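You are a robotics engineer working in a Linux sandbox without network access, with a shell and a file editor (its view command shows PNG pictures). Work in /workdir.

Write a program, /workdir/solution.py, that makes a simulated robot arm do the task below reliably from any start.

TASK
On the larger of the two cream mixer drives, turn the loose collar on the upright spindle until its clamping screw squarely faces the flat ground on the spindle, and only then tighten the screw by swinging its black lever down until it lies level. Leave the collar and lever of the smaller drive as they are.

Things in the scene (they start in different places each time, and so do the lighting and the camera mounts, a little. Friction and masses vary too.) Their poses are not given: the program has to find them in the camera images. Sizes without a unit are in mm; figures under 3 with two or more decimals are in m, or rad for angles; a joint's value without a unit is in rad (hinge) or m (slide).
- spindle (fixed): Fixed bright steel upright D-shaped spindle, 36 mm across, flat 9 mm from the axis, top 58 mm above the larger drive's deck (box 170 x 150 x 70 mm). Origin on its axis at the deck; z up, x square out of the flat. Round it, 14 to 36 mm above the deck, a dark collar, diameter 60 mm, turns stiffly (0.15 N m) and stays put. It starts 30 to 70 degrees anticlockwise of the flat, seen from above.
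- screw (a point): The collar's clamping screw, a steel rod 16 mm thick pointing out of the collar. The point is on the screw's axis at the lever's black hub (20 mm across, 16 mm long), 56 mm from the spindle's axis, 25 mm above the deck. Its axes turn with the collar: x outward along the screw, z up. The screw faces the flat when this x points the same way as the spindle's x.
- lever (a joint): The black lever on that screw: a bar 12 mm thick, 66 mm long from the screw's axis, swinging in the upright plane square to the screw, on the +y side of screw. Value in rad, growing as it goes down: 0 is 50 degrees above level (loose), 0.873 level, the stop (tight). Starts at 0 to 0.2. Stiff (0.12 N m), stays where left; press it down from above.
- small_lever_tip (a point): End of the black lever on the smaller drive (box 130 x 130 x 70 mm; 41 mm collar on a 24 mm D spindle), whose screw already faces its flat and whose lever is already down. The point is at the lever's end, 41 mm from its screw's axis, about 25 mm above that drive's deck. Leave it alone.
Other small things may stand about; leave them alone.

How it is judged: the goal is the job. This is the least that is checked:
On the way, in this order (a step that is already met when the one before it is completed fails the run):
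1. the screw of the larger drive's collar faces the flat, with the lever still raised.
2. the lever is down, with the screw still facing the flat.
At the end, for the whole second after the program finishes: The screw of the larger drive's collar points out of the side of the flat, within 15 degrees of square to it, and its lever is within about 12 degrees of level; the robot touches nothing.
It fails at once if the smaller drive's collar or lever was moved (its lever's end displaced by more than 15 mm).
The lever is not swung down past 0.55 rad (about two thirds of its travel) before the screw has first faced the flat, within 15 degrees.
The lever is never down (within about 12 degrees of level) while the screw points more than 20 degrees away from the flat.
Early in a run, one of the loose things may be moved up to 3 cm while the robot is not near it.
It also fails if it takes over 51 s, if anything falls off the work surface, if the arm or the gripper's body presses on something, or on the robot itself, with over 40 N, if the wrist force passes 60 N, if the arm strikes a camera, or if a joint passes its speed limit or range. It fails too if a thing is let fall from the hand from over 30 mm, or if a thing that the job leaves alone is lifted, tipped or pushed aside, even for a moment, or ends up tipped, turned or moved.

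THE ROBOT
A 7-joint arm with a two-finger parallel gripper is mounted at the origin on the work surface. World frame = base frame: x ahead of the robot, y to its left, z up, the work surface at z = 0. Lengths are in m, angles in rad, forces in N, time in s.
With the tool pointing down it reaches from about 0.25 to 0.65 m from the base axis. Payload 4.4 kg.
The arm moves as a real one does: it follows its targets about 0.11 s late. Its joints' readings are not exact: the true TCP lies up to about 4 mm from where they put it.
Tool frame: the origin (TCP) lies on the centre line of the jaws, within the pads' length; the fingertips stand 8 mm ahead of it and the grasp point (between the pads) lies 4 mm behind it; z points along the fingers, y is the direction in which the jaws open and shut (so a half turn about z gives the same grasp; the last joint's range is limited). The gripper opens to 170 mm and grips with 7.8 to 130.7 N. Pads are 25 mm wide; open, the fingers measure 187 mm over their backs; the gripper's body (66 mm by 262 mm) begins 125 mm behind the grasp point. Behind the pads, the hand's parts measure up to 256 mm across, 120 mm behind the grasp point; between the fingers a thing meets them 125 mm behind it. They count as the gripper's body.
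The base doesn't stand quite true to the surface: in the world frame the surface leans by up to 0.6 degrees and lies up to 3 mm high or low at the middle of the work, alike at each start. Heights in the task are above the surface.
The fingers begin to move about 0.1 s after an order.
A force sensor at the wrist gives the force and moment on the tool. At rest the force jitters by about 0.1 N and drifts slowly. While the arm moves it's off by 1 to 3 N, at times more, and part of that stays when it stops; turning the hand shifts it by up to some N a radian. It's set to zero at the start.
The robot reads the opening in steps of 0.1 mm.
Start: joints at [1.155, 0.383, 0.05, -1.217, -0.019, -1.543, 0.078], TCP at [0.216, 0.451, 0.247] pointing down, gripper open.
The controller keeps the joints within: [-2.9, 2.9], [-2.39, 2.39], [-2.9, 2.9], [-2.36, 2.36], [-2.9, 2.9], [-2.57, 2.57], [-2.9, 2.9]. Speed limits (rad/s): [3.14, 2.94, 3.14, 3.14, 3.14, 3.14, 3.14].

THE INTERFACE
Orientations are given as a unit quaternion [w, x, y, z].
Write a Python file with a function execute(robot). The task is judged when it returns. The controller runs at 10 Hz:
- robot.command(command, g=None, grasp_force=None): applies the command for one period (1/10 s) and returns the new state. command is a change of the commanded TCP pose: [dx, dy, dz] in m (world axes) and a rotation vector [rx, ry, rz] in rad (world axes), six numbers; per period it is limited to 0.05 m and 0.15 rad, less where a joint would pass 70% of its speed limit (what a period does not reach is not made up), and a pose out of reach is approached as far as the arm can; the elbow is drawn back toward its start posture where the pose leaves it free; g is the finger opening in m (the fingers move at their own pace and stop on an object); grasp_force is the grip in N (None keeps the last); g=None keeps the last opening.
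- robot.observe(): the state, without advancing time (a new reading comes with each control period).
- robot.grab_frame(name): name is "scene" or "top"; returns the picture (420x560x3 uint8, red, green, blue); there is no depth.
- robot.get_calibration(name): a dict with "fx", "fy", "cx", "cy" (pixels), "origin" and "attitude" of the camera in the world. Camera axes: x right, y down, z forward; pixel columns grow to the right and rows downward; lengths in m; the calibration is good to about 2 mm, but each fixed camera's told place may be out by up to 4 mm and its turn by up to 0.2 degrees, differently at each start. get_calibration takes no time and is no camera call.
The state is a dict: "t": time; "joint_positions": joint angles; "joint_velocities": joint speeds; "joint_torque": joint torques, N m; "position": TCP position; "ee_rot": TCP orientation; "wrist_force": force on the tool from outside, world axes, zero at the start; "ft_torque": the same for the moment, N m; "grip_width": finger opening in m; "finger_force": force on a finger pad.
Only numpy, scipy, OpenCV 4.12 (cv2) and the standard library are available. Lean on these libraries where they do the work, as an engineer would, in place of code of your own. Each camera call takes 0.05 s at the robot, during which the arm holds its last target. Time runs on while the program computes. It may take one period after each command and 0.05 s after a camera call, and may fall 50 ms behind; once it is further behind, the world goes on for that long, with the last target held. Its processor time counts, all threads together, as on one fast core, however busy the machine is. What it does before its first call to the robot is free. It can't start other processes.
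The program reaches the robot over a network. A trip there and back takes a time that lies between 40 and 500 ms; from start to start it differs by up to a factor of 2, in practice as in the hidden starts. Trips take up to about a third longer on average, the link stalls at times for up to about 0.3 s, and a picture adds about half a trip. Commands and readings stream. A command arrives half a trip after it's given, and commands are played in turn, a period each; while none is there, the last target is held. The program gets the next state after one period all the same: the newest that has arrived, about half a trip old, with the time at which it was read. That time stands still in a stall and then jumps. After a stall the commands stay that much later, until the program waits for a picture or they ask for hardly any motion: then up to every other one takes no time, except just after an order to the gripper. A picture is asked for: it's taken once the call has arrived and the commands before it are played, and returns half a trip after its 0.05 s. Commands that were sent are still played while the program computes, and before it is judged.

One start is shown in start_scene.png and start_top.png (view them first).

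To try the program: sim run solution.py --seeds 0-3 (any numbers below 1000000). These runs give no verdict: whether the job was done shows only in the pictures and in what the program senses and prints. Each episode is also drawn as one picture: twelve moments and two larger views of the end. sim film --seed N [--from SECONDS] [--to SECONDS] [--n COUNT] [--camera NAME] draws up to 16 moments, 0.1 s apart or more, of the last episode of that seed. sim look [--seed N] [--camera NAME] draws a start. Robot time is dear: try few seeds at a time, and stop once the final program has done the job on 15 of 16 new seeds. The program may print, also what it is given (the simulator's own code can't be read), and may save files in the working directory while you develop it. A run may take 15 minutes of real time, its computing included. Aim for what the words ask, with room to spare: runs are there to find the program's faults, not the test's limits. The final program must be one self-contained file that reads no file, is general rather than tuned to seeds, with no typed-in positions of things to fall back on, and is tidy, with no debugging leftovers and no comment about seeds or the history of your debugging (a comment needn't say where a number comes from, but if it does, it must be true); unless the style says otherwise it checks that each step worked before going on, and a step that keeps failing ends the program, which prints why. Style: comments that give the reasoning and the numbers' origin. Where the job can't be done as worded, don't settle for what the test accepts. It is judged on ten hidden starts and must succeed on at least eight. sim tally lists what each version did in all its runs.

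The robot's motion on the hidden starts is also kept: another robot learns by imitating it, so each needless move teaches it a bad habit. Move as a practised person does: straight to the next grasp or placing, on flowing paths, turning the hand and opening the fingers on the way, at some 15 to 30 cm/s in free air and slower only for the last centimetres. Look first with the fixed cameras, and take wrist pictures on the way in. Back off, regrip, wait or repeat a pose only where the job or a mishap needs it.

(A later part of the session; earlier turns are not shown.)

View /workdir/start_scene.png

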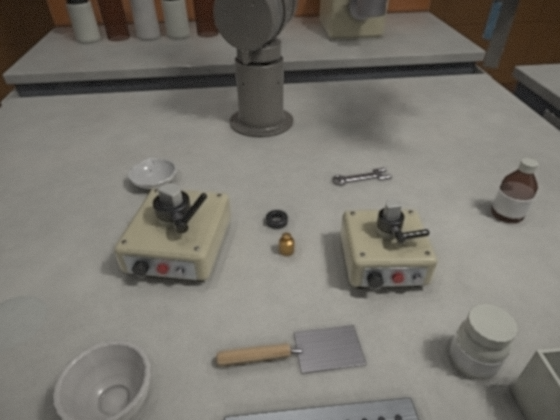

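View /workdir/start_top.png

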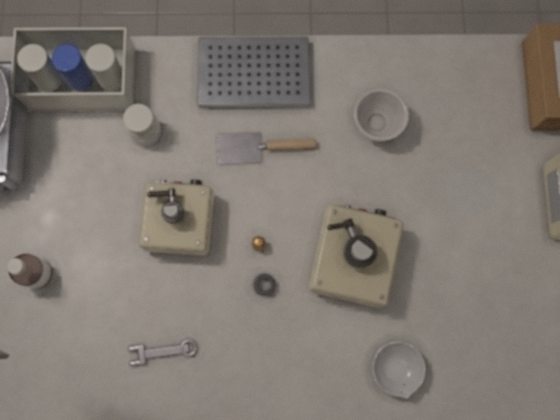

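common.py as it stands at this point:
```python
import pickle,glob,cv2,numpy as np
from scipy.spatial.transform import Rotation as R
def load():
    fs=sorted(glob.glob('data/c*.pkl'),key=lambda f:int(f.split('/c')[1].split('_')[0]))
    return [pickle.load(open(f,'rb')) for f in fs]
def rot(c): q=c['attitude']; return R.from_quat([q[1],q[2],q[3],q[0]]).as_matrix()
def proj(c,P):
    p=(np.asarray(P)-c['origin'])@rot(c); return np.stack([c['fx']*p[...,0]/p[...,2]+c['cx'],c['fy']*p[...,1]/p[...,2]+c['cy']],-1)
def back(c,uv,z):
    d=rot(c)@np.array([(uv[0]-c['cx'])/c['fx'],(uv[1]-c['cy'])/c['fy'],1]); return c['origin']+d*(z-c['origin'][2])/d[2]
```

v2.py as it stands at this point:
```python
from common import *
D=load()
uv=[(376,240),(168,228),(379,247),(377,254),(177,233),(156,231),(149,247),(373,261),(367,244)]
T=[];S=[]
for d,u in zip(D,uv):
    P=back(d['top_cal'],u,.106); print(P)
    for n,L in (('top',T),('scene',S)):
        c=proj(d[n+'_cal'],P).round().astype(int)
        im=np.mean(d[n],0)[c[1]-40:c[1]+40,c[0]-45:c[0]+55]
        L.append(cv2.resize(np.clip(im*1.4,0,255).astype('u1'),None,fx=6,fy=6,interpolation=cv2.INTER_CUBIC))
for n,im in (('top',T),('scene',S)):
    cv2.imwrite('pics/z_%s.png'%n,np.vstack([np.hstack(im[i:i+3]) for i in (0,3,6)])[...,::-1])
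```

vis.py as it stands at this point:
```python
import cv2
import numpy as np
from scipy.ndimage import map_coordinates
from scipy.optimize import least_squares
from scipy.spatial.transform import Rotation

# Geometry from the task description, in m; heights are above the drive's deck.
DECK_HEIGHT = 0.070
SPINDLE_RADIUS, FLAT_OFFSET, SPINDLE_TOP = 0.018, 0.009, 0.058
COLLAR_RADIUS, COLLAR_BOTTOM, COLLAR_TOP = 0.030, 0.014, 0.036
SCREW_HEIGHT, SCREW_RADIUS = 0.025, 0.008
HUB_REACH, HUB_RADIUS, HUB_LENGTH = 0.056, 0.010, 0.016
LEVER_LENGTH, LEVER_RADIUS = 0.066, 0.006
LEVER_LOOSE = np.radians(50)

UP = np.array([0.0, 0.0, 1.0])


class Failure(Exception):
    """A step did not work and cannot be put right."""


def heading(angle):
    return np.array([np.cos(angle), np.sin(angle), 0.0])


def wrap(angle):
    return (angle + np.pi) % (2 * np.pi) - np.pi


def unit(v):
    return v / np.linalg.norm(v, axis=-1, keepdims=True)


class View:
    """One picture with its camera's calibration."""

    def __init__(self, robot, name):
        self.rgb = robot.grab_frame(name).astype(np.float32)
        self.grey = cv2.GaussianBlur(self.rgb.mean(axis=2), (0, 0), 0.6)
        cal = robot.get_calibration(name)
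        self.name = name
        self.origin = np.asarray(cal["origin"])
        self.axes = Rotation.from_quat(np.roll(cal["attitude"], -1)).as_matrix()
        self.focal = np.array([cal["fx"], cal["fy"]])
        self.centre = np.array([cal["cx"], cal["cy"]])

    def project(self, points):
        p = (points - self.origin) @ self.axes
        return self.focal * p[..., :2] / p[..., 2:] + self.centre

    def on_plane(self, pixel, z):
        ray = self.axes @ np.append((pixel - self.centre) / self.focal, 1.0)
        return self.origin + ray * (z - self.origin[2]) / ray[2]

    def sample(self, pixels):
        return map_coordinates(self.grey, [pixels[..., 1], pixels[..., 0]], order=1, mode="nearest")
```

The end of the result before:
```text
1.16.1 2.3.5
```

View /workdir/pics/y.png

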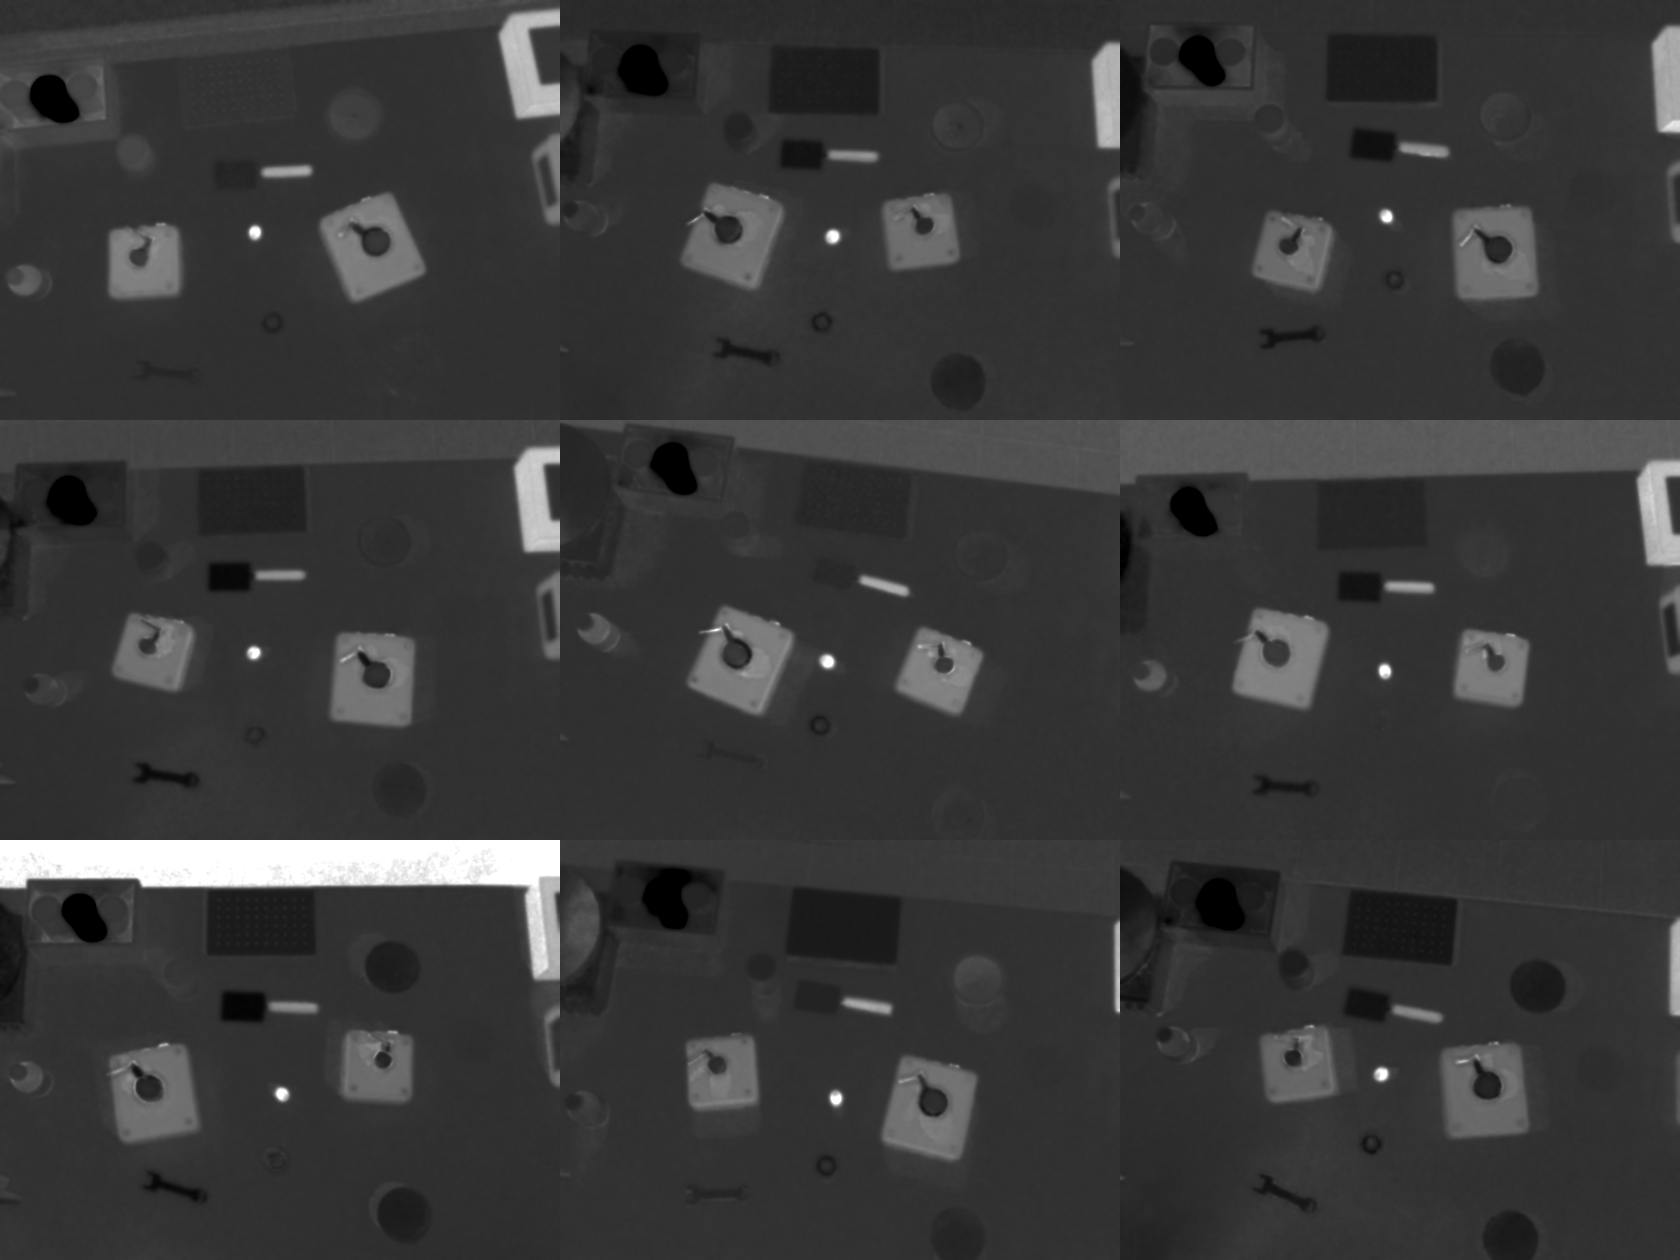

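```bash
cd /workdir; cat >> vis.py <<'E'


# ---------------------------------------------------------------- the drive's model

# Entries of the model vector: the spindle's origin, the headings of flat and screw, the lever's
# elevation above level, and for each camera the picture shift that its calibration error causes.
ORIGIN, FLAT, SCREW, LEVER = slice(0, 3), 3, 4, 5
SHIFT = {"top": slice(6, 8), "scene": slice(8, 10)}


def hub_centre(model):
    return model[ORIGIN] + SCREW_HEIGHT * UP + HUB_REACH * heading(model[SCREW])


def lever_direction(model):
    return np.cos(model[LEVER]) * heading(model[SCREW] + np.pi / 2) + np.sin(model[LEVER]) * UP


def cylinder_outline(a, b, radius, eye, n_rim, n_side):
    """Points on a cylinder's rims and sides, their outward normals, and which form its silhouette."""
    axis = unit(b - a)
    across = unit(np.cross(axis, a - eye))
    turn = np.linspace(0, 2 * np.pi, n_rim, endpoint=False)[:, None]
    radial = np.cos(turn) * across + np.sin(turn) * np.cross(axis, across)
    points, normals, seen = [], [], []
    for end, cap in ((a, -axis), (b, axis)):
        rim = end + radius * radial
        ray = rim - eye
        normal = np.cross(np.cross(cap, radial), ray)
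        points.append(rim)
        normals.append(normal * np.sign(np.sum(normal * (radial + cap), axis=1))[:, None])
        seen.append((ray @ cap) * np.sum(ray * radial, axis=1) < 0)
    for side in (across, -across):
        points.append(np.linspace(a, b, n_side + 2)[1:-1] + radius * side)
        normals.append(np.tile(side, (n_side, 1)))
        seen.append(np.ones(n_side, bool))
    return np.vstack(points), np.vstack(normals), np.concatenate(seen)


def outlines(model, eye):
    """The outline of each part as seen from `eye`. Normals point from dark to bright."""
    origin, hub, out = model[ORIGIN], hub_centre(model), heading(model[SCREW])
    bar = lever_direction(model)
    parts = {
        "collar": cylinder_outline(origin + COLLAR_BOTTOM * UP, origin + COLLAR_TOP * UP, COLLAR_RADIUS, eye, 40, 4),
        "hub": cylinder_outline(hub - HUB_LENGTH / 2 * out, hub + HUB_LENGTH / 2 * out, HUB_RADIUS, eye, 16, 3),
        "lever": cylinder_outline(hub, hub + LEVER_LENGTH * bar, LEVER_RADIUS, eye, 0, 16),
    }
    half = np.arccos(FLAT_OFFSET / SPINDLE_RADIUS)
    arc = np.array([heading(model[FLAT] + a) for a in np.linspace(half + 0.2, 2 * np.pi - half - 0.2, 16)])
    face = heading(model[FLAT])
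    flat = FLAT_OFFSET * face + np.linspace(-0.012, 0.012, 16)[:, None] * np.cross(UP, face)
    top = origin + SPINDLE_TOP * UP
    parts["round"] = (top + SPINDLE_RADIUS * arc, -arc, arc @ (top - eye) > 0)
    parts["flat"] = (top + flat, np.tile(-face, (16, 1)), np.ones(16, bool))
    return parts


def picture_outline(model, view, names):
    """Pixels of the named parts' outlines, their normals in the picture, and which are silhouette."""
    parts = outlines(model, view.origin)
    points, normals, seen = (np.concatenate(column) for column in zip(*(parts[n] for n in names)))
    pixels = view.project(points)
    normals = unit(view.project(points + 1e-3 * unit(normals)) - pixels)
    return pixels + model[SHIFT[view.name]], normals, seen


def contrast(model, view, names):
    """Mean dark-to-bright step across the outline, in grey levels."""
    pixels, normals, seen = picture_outline(model, view, names)
    step = view.sample(pixels + 1.5 * normals) - view.sample(pixels - 1.5 * normals)
    return np.mean(step[seen])
E
echo
```

```bash
cd /workdir; python3 - <<'E'
s=open('vis.py').read()
s=s[:s.index('def outlines(')]
s+='''def part_outline(model, part, eye):
    """The outline of one part as seen from `eye`. Normals point from dark to bright."""
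    origin, hub = model[ORIGIN], hub_centre(model)
    if part == "collar":
        return cylinder_outline(origin + COLLAR_BOTTOM * UP, origin + COLLAR_TOP * UP, COLLAR_RADIUS, eye, 40, 4)
    if part == "hub":
        half = HUB_LENGTH / 2 * heading(model[SCREW])
        return cylinder_outline(hub - half, hub + half, HUB_RADIUS, eye, 16, 3)
    if part == "lever":
        bar = lever_direction(model)
        return cylinder_outline(hub + HUB_RADIUS * bar, hub + LEVER_LENGTH * bar, LEVER_RADIUS, eye, 0, 16)
    # The spindle's top, bright on the dark collar. Its round side, where it faces the camera, is
    # lit too and makes no clean edge.
    top, face = origin + SPINDLE_TOP * UP, heading(model[FLAT])
    corner = np.arccos(FLAT_OFFSET / SPINDLE_RADIUS) + 0.2
    arc = np.array([heading(model[FLAT] + a) for a in np.linspace(corner, 2 * np.pi - corner, 16)])
    flat = FLAT_OFFSET * face + np.linspace(-0.012, 0.012, 16)[:, None] * heading(model[FLAT] + np.pi / 2)
    return (top + np.vstack([SPINDLE_RADIUS * arc, flat]), -np.vstack([arc, np.tile(face, (16, 1))]),
            np.append(arc @ (top - eye) > 0, np.ones(16, bool)))


def picture_outline(model, view, parts):
    """Pixels of the parts' outlines, their normals in the picture, and which are silhouette."""
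    outlines = [part_outline(model, part, view.origin) for part in parts]
    points, normals, seen = (np.concatenate(column) for column in zip(*outlines))
    pixels = view.project(points)
    normals = unit(view.project(points + 1e-3 * unit(normals)) - pixels)
    return pixels + model[SHIFT[view.name]], normals, seen


def contrast(model, view, parts):
    """Mean dark-to-bright step across the outline, in grey levels."""
    pixels, normals, seen = picture_outline(model, view, parts)
    step = view.sample(pixels + 1.5 * normals) - view.sample(pixels - 1.5 * normals)
    return np.mean(step[seen])


def scan(model, index, values, view, parts):
    """The model with entry `index` set to whichever of `values` shows the most contrast."""
    trials = np.tile(model, (len(values), 1))
    trials[:, index] = values
    return max(trials, key=lambda trial: contrast(trial, view, parts))


def match_edges(model, view, parts, reach):
    """Look along each outline normal, up to `reach` pixels, for the steepest dark-to-bright edge.

    Returns the indices of the points that found one, the edges' pixels, and the normals."""
    pixels, normals, seen = picture_outline(model, view, parts)
    offsets = np.arange(-reach, reach + 0.01, 0.1)
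    line = pixels[:, None] + offsets[:, None] * normals[:, None]
    slope = view.sample(line + 0.75 * normals[:, None]) - view.sample(line - 0.75 * normals[:, None])
    best = slope.argmax(axis=1)
    found = np.flatnonzero(seen & (slope.max(axis=1) > 8) & (best > 0) & (best < len(offsets) - 1))
    return found, line[found, best[found]], normals[found]


def refine(model, sights, free, prior, spread, reaches):
    """Fit the `free` entries of the model to the edges of `sights`, pairs of a view and its parts."""
    model = model.copy()
    for reach in reaches:
        matches = [match_edges(model, view, parts, reach) for view, parts in sights]

        def residuals(values):
            model[free] = values
            misses = [np.sum((picture_outline(model, view, parts)[0][found] - edges) * normals, axis=1)
                      for (view, parts), (found, edges, normals) in zip(sights, matches)]
            return np.concatenate([np.concatenate(misses) / EDGE_NOISE, ((model - prior) / spread)[free]])

        model[free] = least_squares(residuals, model[free], loss="soft_l1", x_scale="jac", max_nfev=4).x
    return model


def support(model, view, part):
    """Share of a part's silhouette that has an edge close to it."""
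    return len(match_edges(model, view, [part], 1.2)[0]) / picture_outline(model, view, [part])[2].sum()

EDGE_NOISE = 0.4


def find_collar(top):
    """Rough origin of the larger drive's spindle, from the top view."""
    # Cream has about 18 % more green than blue compared with the grey bench, in any light.
    smooth = cv2.GaussianBlur(top.rgb, (0, 0), 1.0) + 1
    yellow = np.log(smooth[..., 1] / smooth[..., 2])
    cream = (yellow - np.median(yellow) > 0.08).astype(np.uint8)
    cream = cv2.morphologyEx(cream, cv2.MORPH_OPEN, np.ones((5, 5), np.uint8))
    decks = []
    for contour in cv2.findContours(cream, cv2.RETR_EXTERNAL, cv2.CHAIN_APPROX_SIMPLE)[0]:
        hull = cv2.convexHull(contour)[:, 0]
        corners = np.float32([top.on_plane(pixel, DECK_HEIGHT)[:2] for pixel in hull])
        decks.append((np.abs(np.sort(cv2.minAreaRect(corners)[1]) - DECK_SIZE).max(), hull))
    misfit, hull = min(decks, key=lambda deck: deck[0], default=(np.inf, None))
    if misfit > 0.025:
        raise Failure("the larger drive is not in the top picture")

    # On that deck, the collar is the dark ring with a bright middle and a bright surround.
    z = DECK_HEIGHT + COLLAR_TOP
    metres_per_pixel = np.linalg.norm(top.on_plane(hull.mean(axis=0) + [1, 0], z) - top.on_plane(hull.mean(axis=0), z))
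    radius = np.hypot(*np.mgrid[-24:25, -24:25]) * metres_per_pixel
    ring = (radius > SPINDLE_RADIUS + 0.003) & (radius < COLLAR_RADIUS)
    bright = (radius < FLAT_OFFSET + 0.003) | ((radius > COLLAR_RADIUS) & (radius < COLLAR_RADIUS + 0.007))
    score = cv2.filter2D(top.grey, -1, bright / bright.sum() - ring / ring.sum())
    deck = cv2.fillConvexPoly(np.zeros_like(cream), hull, 1)
    return top.on_plane(np.array(cv2.minMaxLoc(score, deck)[3], float), z) - COLLAR_TOP * UP

DECK_SIZE = np.array([0.150, 0.170])


def survey(top, scene):
    """Fit the whole model to the first pictures of both cameras."""
    model = np.zeros(10)
    model[ORIGIN], model[LEVER] = find_collar(top), LEVER_LOOSE - 0.1
    prior = model.copy()
    model = scan(model, SCREW, np.radians(np.arange(-180, 180, 4)), top, ["hub", "lever"])
    model = scan(model, FLAT, model[SCREW] - np.radians(np.arange(10, 95, 5)), top, ["spindle"])
    model = scan(model, SHIFT["scene"].start, np.arange(-10, 11), scene, ["collar", "hub", "lever"])
    model = scan(model, SHIFT["scene"].start + 1, np.arange(-10, 11), scene, ["collar", "hub", "lever"])
    spread = np.array([np.inf, np.inf, 0.002, np.inf, np.inf, np.inf, 1.5, 1.5, 1.5, 1.5])
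    sights = [(top, ["collar", "hub", "lever", "spindle"]), (scene, ["collar", "hub", "lever"])]
    model = refine(model, sights, np.arange(10), prior, spread, (3.0, 2.0, 1.5))
    return model
'''
open('vis.py','w').write(s)
E
cat > t2.py <<'E'
import sys,time,importlib
from common import *
V=importlib.import_module(sys.argv[1] if len(sys.argv)>1 else 'vis')
class Rb:
    def __init__(s,d,k=0): s.d=d; s.k=k
    def grab_frame(s,n): return s.d[n][s.k]
    def get_calibration(s,n): return s.d[n+'_cal']
def draw(m,v,parts,Z=6):
    c=v.project(m[:3]+[0,0,.036]).round().astype(int); x0,y0=c[0]-45,c[1]-40
    im=cv2.resize(np.clip(v.rgb[y0:y0+80,x0:x0+100]*1.4,0,255).astype('u1'),None,fx=Z,fy=Z,interpolation=cv2.INTER_CUBIC)
    p,n,s=V.picture_outline(m,v,parts)
    for q in p[s]: cv2.circle(im,tuple((((q-[x0,y0])+.5)*Z-.5).round().astype(int).tolist()),2,(255,0,0),-1)
    return im
if __name__=='__main__':
    np.set_printoptions(precision=1,suppress=True,linewidth=200)
    T=[];S=[]
    for d in load():
        for k in range(2):
            r=Rb(d,k); t=time.process_time(); top,sc=V.View(r,'top'),V.View(r,'scene'); m=V.survey(top,sc); t=time.process_time()-t
            print(m[:3]*1e3,np.degrees(m[3:6]),np.degrees(m[4]-m[3]).round(1),m[6:],round(t,2),[round(float(V.support(m,v,p)),2) for v,ps in((top,['collar','hub','lever','spindle']),(sc,['collar','hub','lever'])) for p in ps])
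        T.append(draw(m,top,['collar','hub','lever','spindle']));S.append(draw(m,sc,['collar','hub','lever','spindle']))
    for n,im in (('top',T),('scene',S)):
        cv2.imwrite('pics/z_%s.png'%n,np.vstack([np.hstack(im[i:i+3]) for i in (0,3,6)])[...,::-1])
E
python3 t2.py
```

View /workdir/pics/z_top.png

View /workdir/pics/z_scene.png

```text
[ 479.5 -201.7   53.8] [-0.9 44.9 47.3] 45.7 [-0.1 -5.4 -4.4 -0.6] 0.29 [1.0, 0.91, 0.91, 1.0, 0.73, 0.77, 1.0]
[ 480.1 -202.1   53.9] [-0.8 45.  47.2] 45.8 [-0.3 -5.  -4.1 -0.9] 0.23 [1.0, 0.86, 0.94, 1.0, 0.71, 0.73, 1.0]
[522.1 188.8  51.3] [ 0.4 54.5 48.1] 54.1 [ -0.1  -0.6  -0.9 -12.2] 0.27 [0.98, 0.68, 0.91, 1.0, 0.88, 0.82, 0.91]
[522.8 188.7  50.6] [ 2.5 54.7 48.7] 52.2 [ -0.2  -0.4  -1.  -12.6] 0.26 [0.98, 0.68, 0.94, 1.0, 0.88, 0.82, 0.88]
[ 453.7 -207.2   51.5] [-7.6 49.5 40.2] 57.1 [  1.7 -10.   -1.1  -2.2] 0.29 [0.94, 0.82, 0.78, 1.0, 0.73, 0.77, 1.0]
[ 453.7 -207.2   51.7] [-7.6 49.3 40.1] 56.9 [  1.6 -10.   -1.1  -2.1] 0.29 [0.88, 0.82, 0.84, 1.0, 0.75, 0.73, 1.0]
[ 452.9 -209.2   50.9] [-18.6  32.9  41.6] 51.5 [ 0.3 -8.2 -2.7 -4.2] 0.27 [1.0, 0.82, 0.88, 1.0, 0.67, 0.68, 0.97]
[ 447.3 -210.3   49.8] [-23.8  33.   41.4] 56.8 [ -0.5 -11.2  -2.6  -2.5] 0.23 [1.0, 0.82, 0.88, 1.0, 0.67, 0.73, 1.0]
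[472.3 194.4  51.4] [-24.   34.   43.5] 58.1 [ 3.  -9.5  0.4 -6.1] 0.29 [0.9, 0.59, 0.62, 1.0, 0.81, 0.91, 1.0]
[472.8 194.9  48.7] [-23.9  34.1  43.4] 58.0 [ 3.  -9.5  0.3 -7.7] 0.27 [0.94, 0.64, 0.62, 1.0, 0.81, 0.91, 1.0]
[536.4 206.3  57.8] [-26.6  42.4  45.6] 69.0 [ 2.  -5.7  0.5 -4.7] 0.27 [1.0, 0.59, 0.84, 1.0, 0.83, 0.82, 1.0]
[536.5 206.4  61.1] [-26.4  42.6  46.7] 69.0 [ 2.5 -5.2 -0.  -3.2] 0.28 [0.98, 0.73, 0.88, 1.0, 0.81, 0.77, 1.0]
[490.9 231.6  51.9] [-19.8  36.3  43. ] 56.1 [ 0.7 -1.1  0.6 -7.1] 0.23 [1.0, 0.55, 0.91, 1.0, 0.85, 0.59, 1.0]
[490.2 231.2  53. ] [-19.7  36.5  43. ] 56.2 [ 0.6 -1.4  0.8 -6.3] 0.24 [1.0, 0.5, 0.94, 1.0, 0.85, 0.55, 1.0]
[ 479.  -181.1   49.7] [-32.1  30.4  42.3] 62.5 [ 1.1 -6.4 -0.1 -7.1] 0.3 [0.81, 0.77, 0.97, 1.0, 0.71, 0.64, 0.94]
[ 482.3 -180.6   47.1] [-32.4  30.2  42.4] 62.6 [ 1.5 -4.8 -0.5 -9.9] 0.3 [0.83, 0.68, 1.0, 1.0, 0.69, 0.73, 0.94]
[ 515.7 -176.3   43.4] [-29.2  28.6  46.4] 57.8 [ 0.7 -9.4 -2.2 -9.6] 0.3 [1.0, 0.68, 0.66, 1.0, 0.69, 0.73, 0.97]
[ 517.2 -175.5   43.7] [-30.   28.6  47. ] 58.6 [  1.1  -8.5  -2.7 -10. ] 0.31 [1.0, 0.68, 0.75, 1.0, 0.69, 0.86, 0.88]
[503.7 193.4  51. ] [-43.7  -5.2  40.3] 38.5 [ 0.2 -5.1 -0.1 -8.5] 0.32 [0.96, 0.55, 1.0, 1.0, 0.69, 0.59, 0.94]
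[505.4 192.5  54.1] [-43.4  -5.1  40.4] 38.4 [ 0.1 -3.8 -0.3 -7.7] 0.31 [0.96, 0.5, 0.97, 1.0, 0.71, 0.59, 0.97]
```

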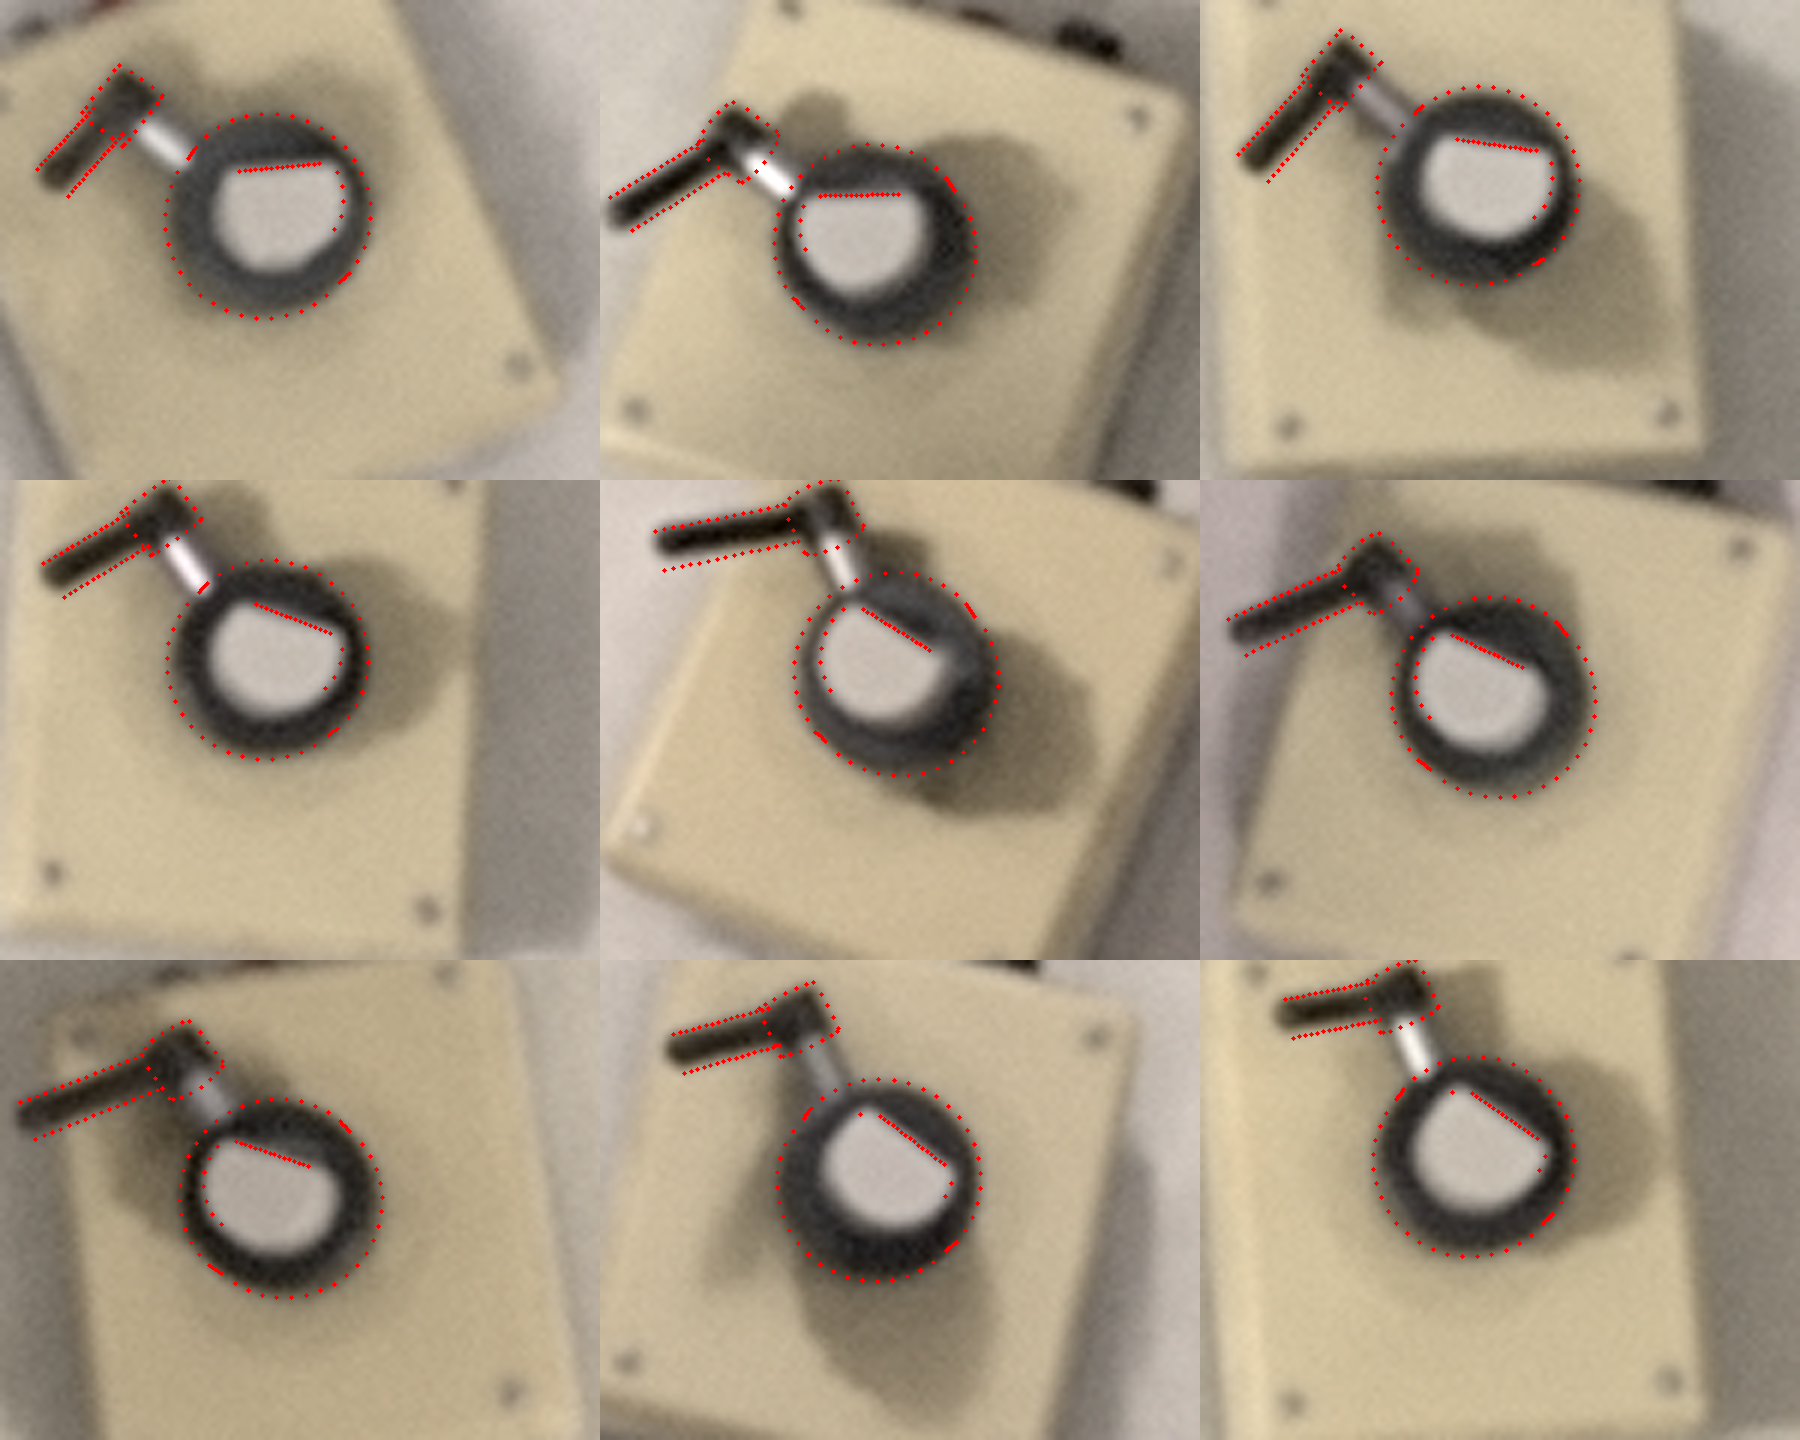

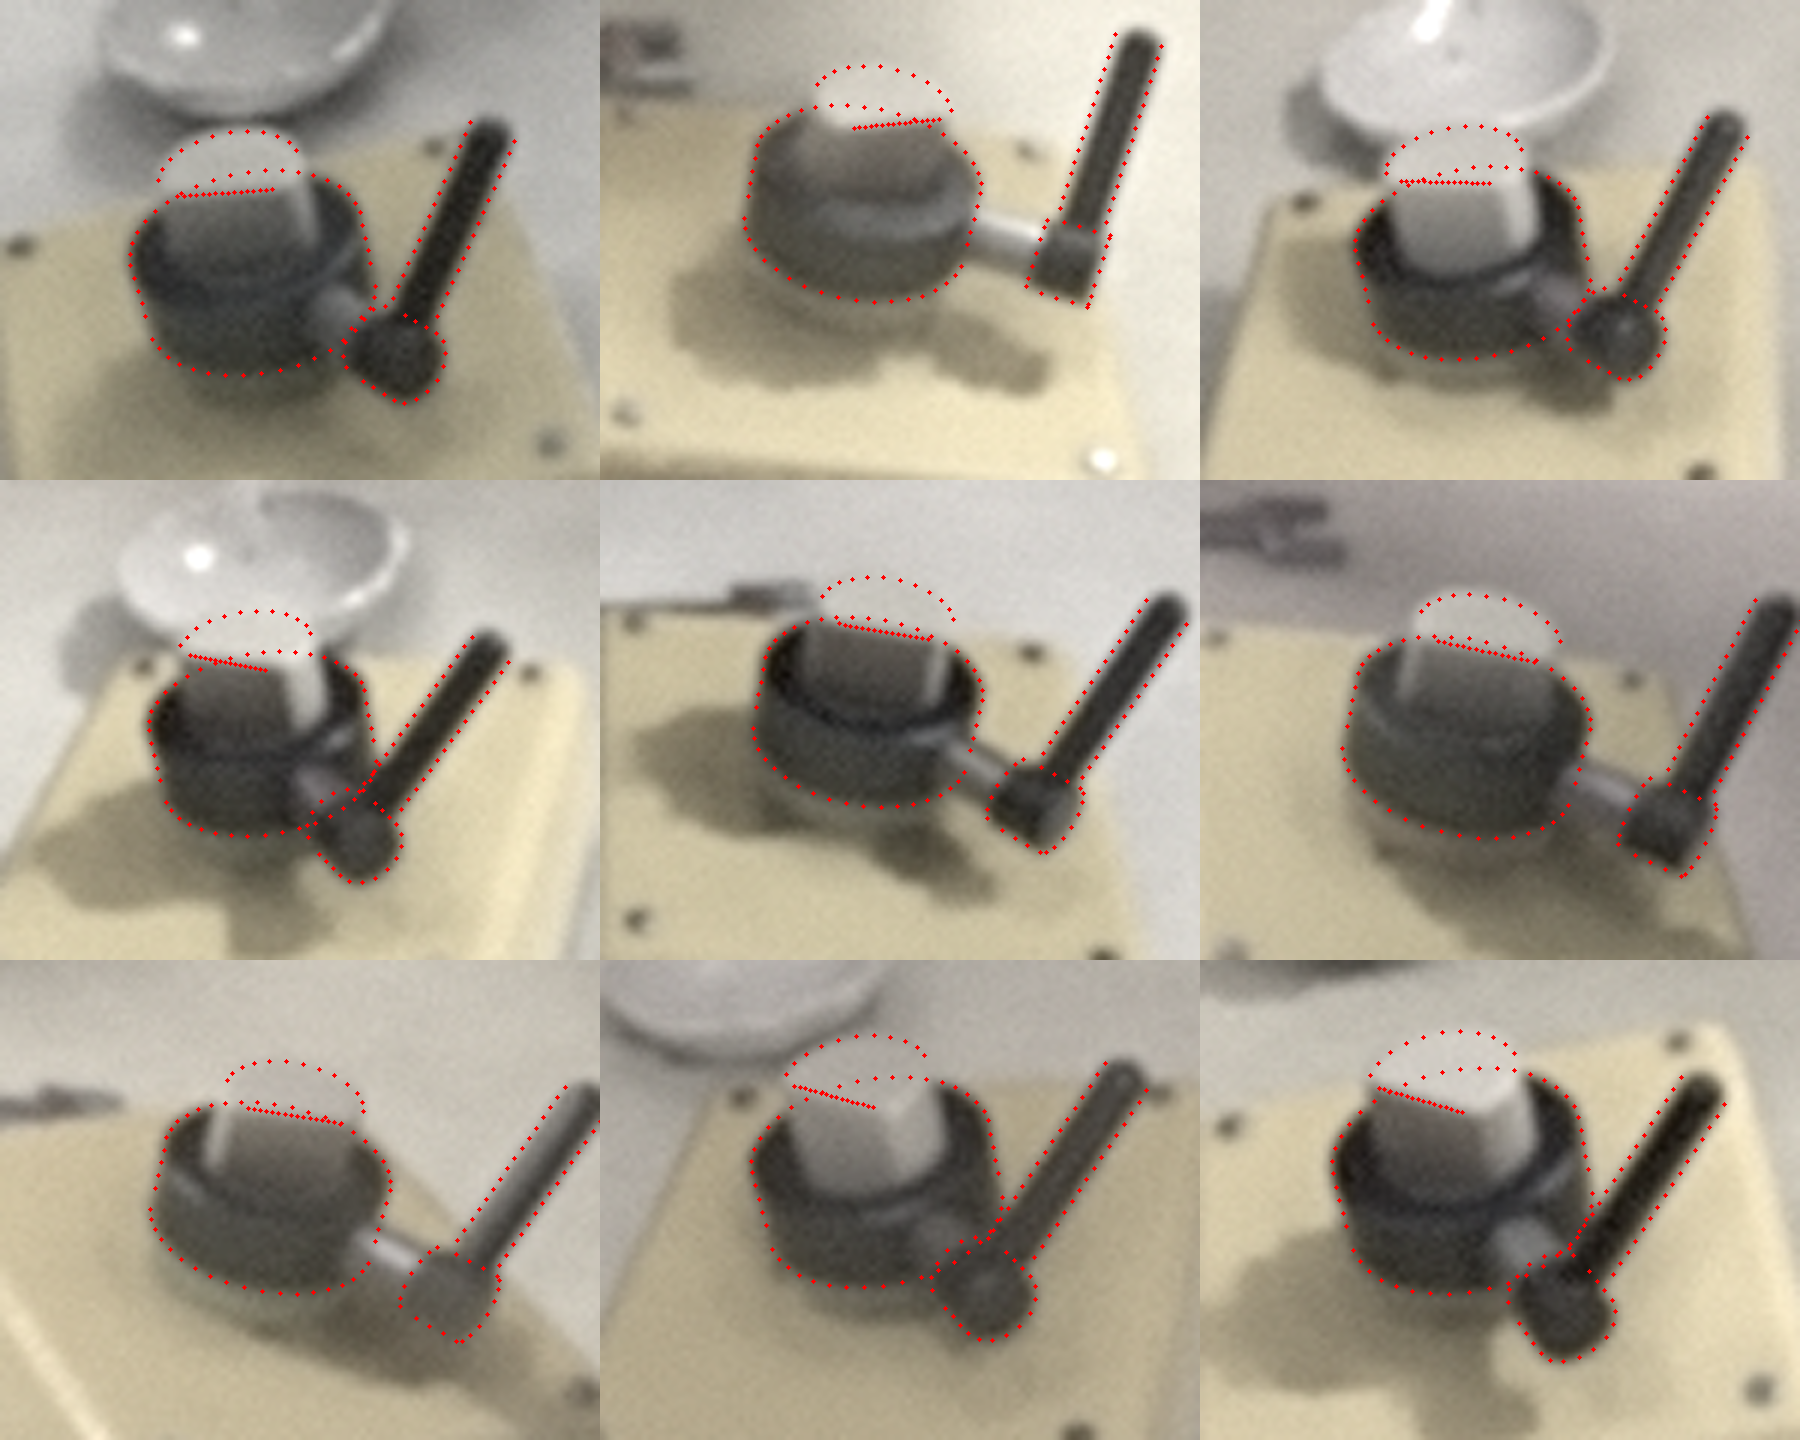

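```bash
cd /workdir; python3 - <<'E'
s=open('vis.py').read()
s=s.replace('''self.grey = cv2.GaussianBlur(self.rgb.mean(axis=2), (0, 0), 0.6)''','''# The lens blurs light, not grey levels: only with the gamma undone does an edge stay in place.
        self.light = cv2.GaussianBlur((self.rgb.mean(axis=2) / 255) ** 2.2, (0, 0), 0.6)
        self.light /= np.median(self.light)''').replace('self.grey','self.light').replace('top.grey','top.light')
s=s.replace('slope.max(axis=1) > 8','slope.max(axis=1) > 0.04')
a=s.index('def refine');b=s.index('def support')
s=s[:a]+'''def refine(model, sights, free, prior, spread, reaches):
    """Fit the `free` entries of the model to the edges of `sights`, pairs of a view and its parts."""
    model = model.copy()

    def misses(matches):
        return np.concatenate([
            np.sum((picture_outline(model, view, parts)[0][found] - edges) * normals, axis=1)
            for (view, parts), (found, edges, normals) in zip(sights, matches)])

    def residuals(values, matches, weights):
        model[free] = values
        return np.append(weights * misses(matches), ((model - prior) / spread)[free])

    for reach in reaches:
        matches = [match_edges(model, view, parts, reach) for view, parts in sights]
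        weights = 1 / np.hypot(1, misses(matches) / (reach / 4)) / EDGE_NOISE
        model[free] = least_squares(residuals, model[free], args=(matches, weights), x_scale="jac", max_nfev=2, method="trf").x
    return model


'''+s[b:]
s=s.replace('return pixels + model[SHIFT[view.name]], normals','return pixels + model[SHIFT[view.name]] - model[BLEED] * normals, normals')
s=s.replace('ORIGIN, FLAT, SCREW, LEVER = slice(0, 3), 3, 4, 5','ORIGIN, FLAT, SCREW, LEVER, BLEED = slice(0, 3), 3, 4, 5, 10')
s=s.replace('np.zeros(10)','np.zeros(11)').replace('np.arange(10), prior','np.arange(11), prior').replace('1.5, 1.5, 1.5, 1.5]','1.5, 1.5, 1.5, 1.5, 0.5]').replace('(3.0, 2.0, 1.5)','(3.0, 2.0, 1.5, 1.5)').replace('EDGE_NOISE = 0.4','EDGE_NOISE = 1.0')
open('vis.py','w').write(s)
E
sed -i 's/precision=1/precision=2/' t2.py; python3 t2.py
```

View /workdir/pics/z_top.png

```text
[ 489.01 -203.13   67.69] [-1.45 44.3  48.25] 45.8 [-1.22  1.43 -1.06  2.13  0.1 ] 0.25 [1.0, 0.91, 0.91, 1.0, 0.69, 0.91, 1.0]
[ 489.06 -203.18   67.7 ] [-1.79 44.31 48.25] 46.1 [-1.2   1.47 -1.04  2.15  0.11] 0.25 [1.0, 0.86, 0.94, 1.0, 0.69, 0.91, 1.0]
[517.42 185.15  70.89] [ 2.74 53.97 47.26] 51.2 [-0.07 -0.59 -0.1  -0.87  0.14] 0.26 [0.94, 0.77, 1.0, 1.0, 0.88, 0.86, 1.0]
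[517.39 185.07  70.86] [ 2.62 53.9  47.26] 51.3 [-0.1  -0.59 -0.11 -0.84  0.13] 0.25 [0.94, 0.68, 1.0, 1.0, 0.88, 0.86, 1.0]
[ 469.11 -205.56   69.28] [-8.3  48.58 42.24] 56.9 [ 1.12 -0.04  0.86  0.68  0.18] 0.25 [0.88, 0.95, 1.0, 1.0, 0.75, 0.86, 1.0]
[ 469.04 -205.51   69.32] [-7.47 48.52 42.28] 56.0 [ 1.13 -0.03  0.85  0.72  0.16] 0.25 [0.92, 0.95, 1.0, 1.0, 0.75, 0.86, 1.0]
[ 465.21 -208.25   69.38] [-18.8   32.46  42.61] 51.3 [-0.39  0.35 -0.48  0.54  0.14] 0.26 [0.98, 0.91, 1.0, 1.0, 0.67, 0.77, 0.97]
[ 465.23 -208.32   69.39] [-17.89  32.32  42.49] 50.2 [-0.35  0.33 -0.44  0.49  0.12] 0.26 [0.98, 0.91, 0.97, 1.0, 0.67, 0.73, 0.97]
[483.16 187.49  70.79] [-24.79  33.17  46.51] 58.0 [-0.   -1.61 -0.15 -0.87  0.15] 0.28 [0.9, 0.73, 1.0, 1.0, 0.88, 0.91, 1.0]
[483.24 187.44  70.84] [-23.97  33.05  46.31] 57.0 [-0.06 -1.56 -0.2  -0.89  0.16] 0.27 [0.85, 0.73, 1.0, 1.0, 0.85, 0.91, 1.0]
[542.45 200.95  70.64] [-25.25  41.91  47.53] 67.2 [ 0.51 -0.6   0.46 -0.8   0.14] 0.27 [0.92, 0.73, 0.97, 1.0, 0.83, 0.91, 1.0]
[542.42 200.98  70.53] [-25.02  42.03  48.35] 67.1 [ 0.58 -0.59  0.52 -0.73  0.13] 0.27 [0.98, 0.77, 1.0, 1.0, 0.85, 0.91, 1.0]
[491.24 227.78  69.  ] [-18.41  36.04  43.47] 54.4 [0.45 0.86 0.43 0.93 0.07] 0.27 [0.98, 0.59, 0.97, 1.0, 0.85, 0.68, 1.0]
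[491.07 227.81  69.04] [-18.08  36.09  43.06] 54.2 [0.46 0.75 0.44 0.94 0.07] 0.27 [1.0, 0.55, 1.0, 1.0, 0.83, 0.73, 0.97]
[ 486.93 -178.19   69.64] [-31.94  29.93  43.06] 61.9 [0.74 0.33 0.57 0.19 0.15] 0.26 [0.83, 0.86, 1.0, 1.0, 0.73, 0.77, 0.97]
[ 486.82 -178.05   69.65] [-31.72  29.86  43.11] 61.6 [0.78 0.25 0.6  0.21 0.15] 0.28 [0.83, 0.82, 1.0, 1.0, 0.69, 0.82, 0.94]
[ 525.95 -173.5    70.47] [-30.04  28.04  47.27] 58.1 [-0.52 -0.84 -0.61 -0.5   0.21] 0.27 [1.0, 0.82, 1.0, 1.0, 0.69, 0.86, 1.0]
[ 525.89 -173.51   70.42] [-30.44  28.1   47.27] 58.5 [-0.53 -0.84 -0.63 -0.48  0.21] 0.26 [1.0, 0.86, 1.0, 1.0, 0.69, 0.86, 1.0]
[507.39 189.02  70.4 ] [-43.83  -4.97  40.15] 38.9 [-0.34 -0.67 -0.42 -0.53  0.07] 0.26 [0.98, 0.59, 0.91, 1.0, 0.73, 0.73, 1.0]
[507.5  189.09  70.42] [-42.49  -4.91  40.16] 37.6 [-0.39 -0.6  -0.49 -0.55  0.06] 0.26 [0.96, 0.5, 0.91, 1.0, 0.69, 0.68, 1.0]
```

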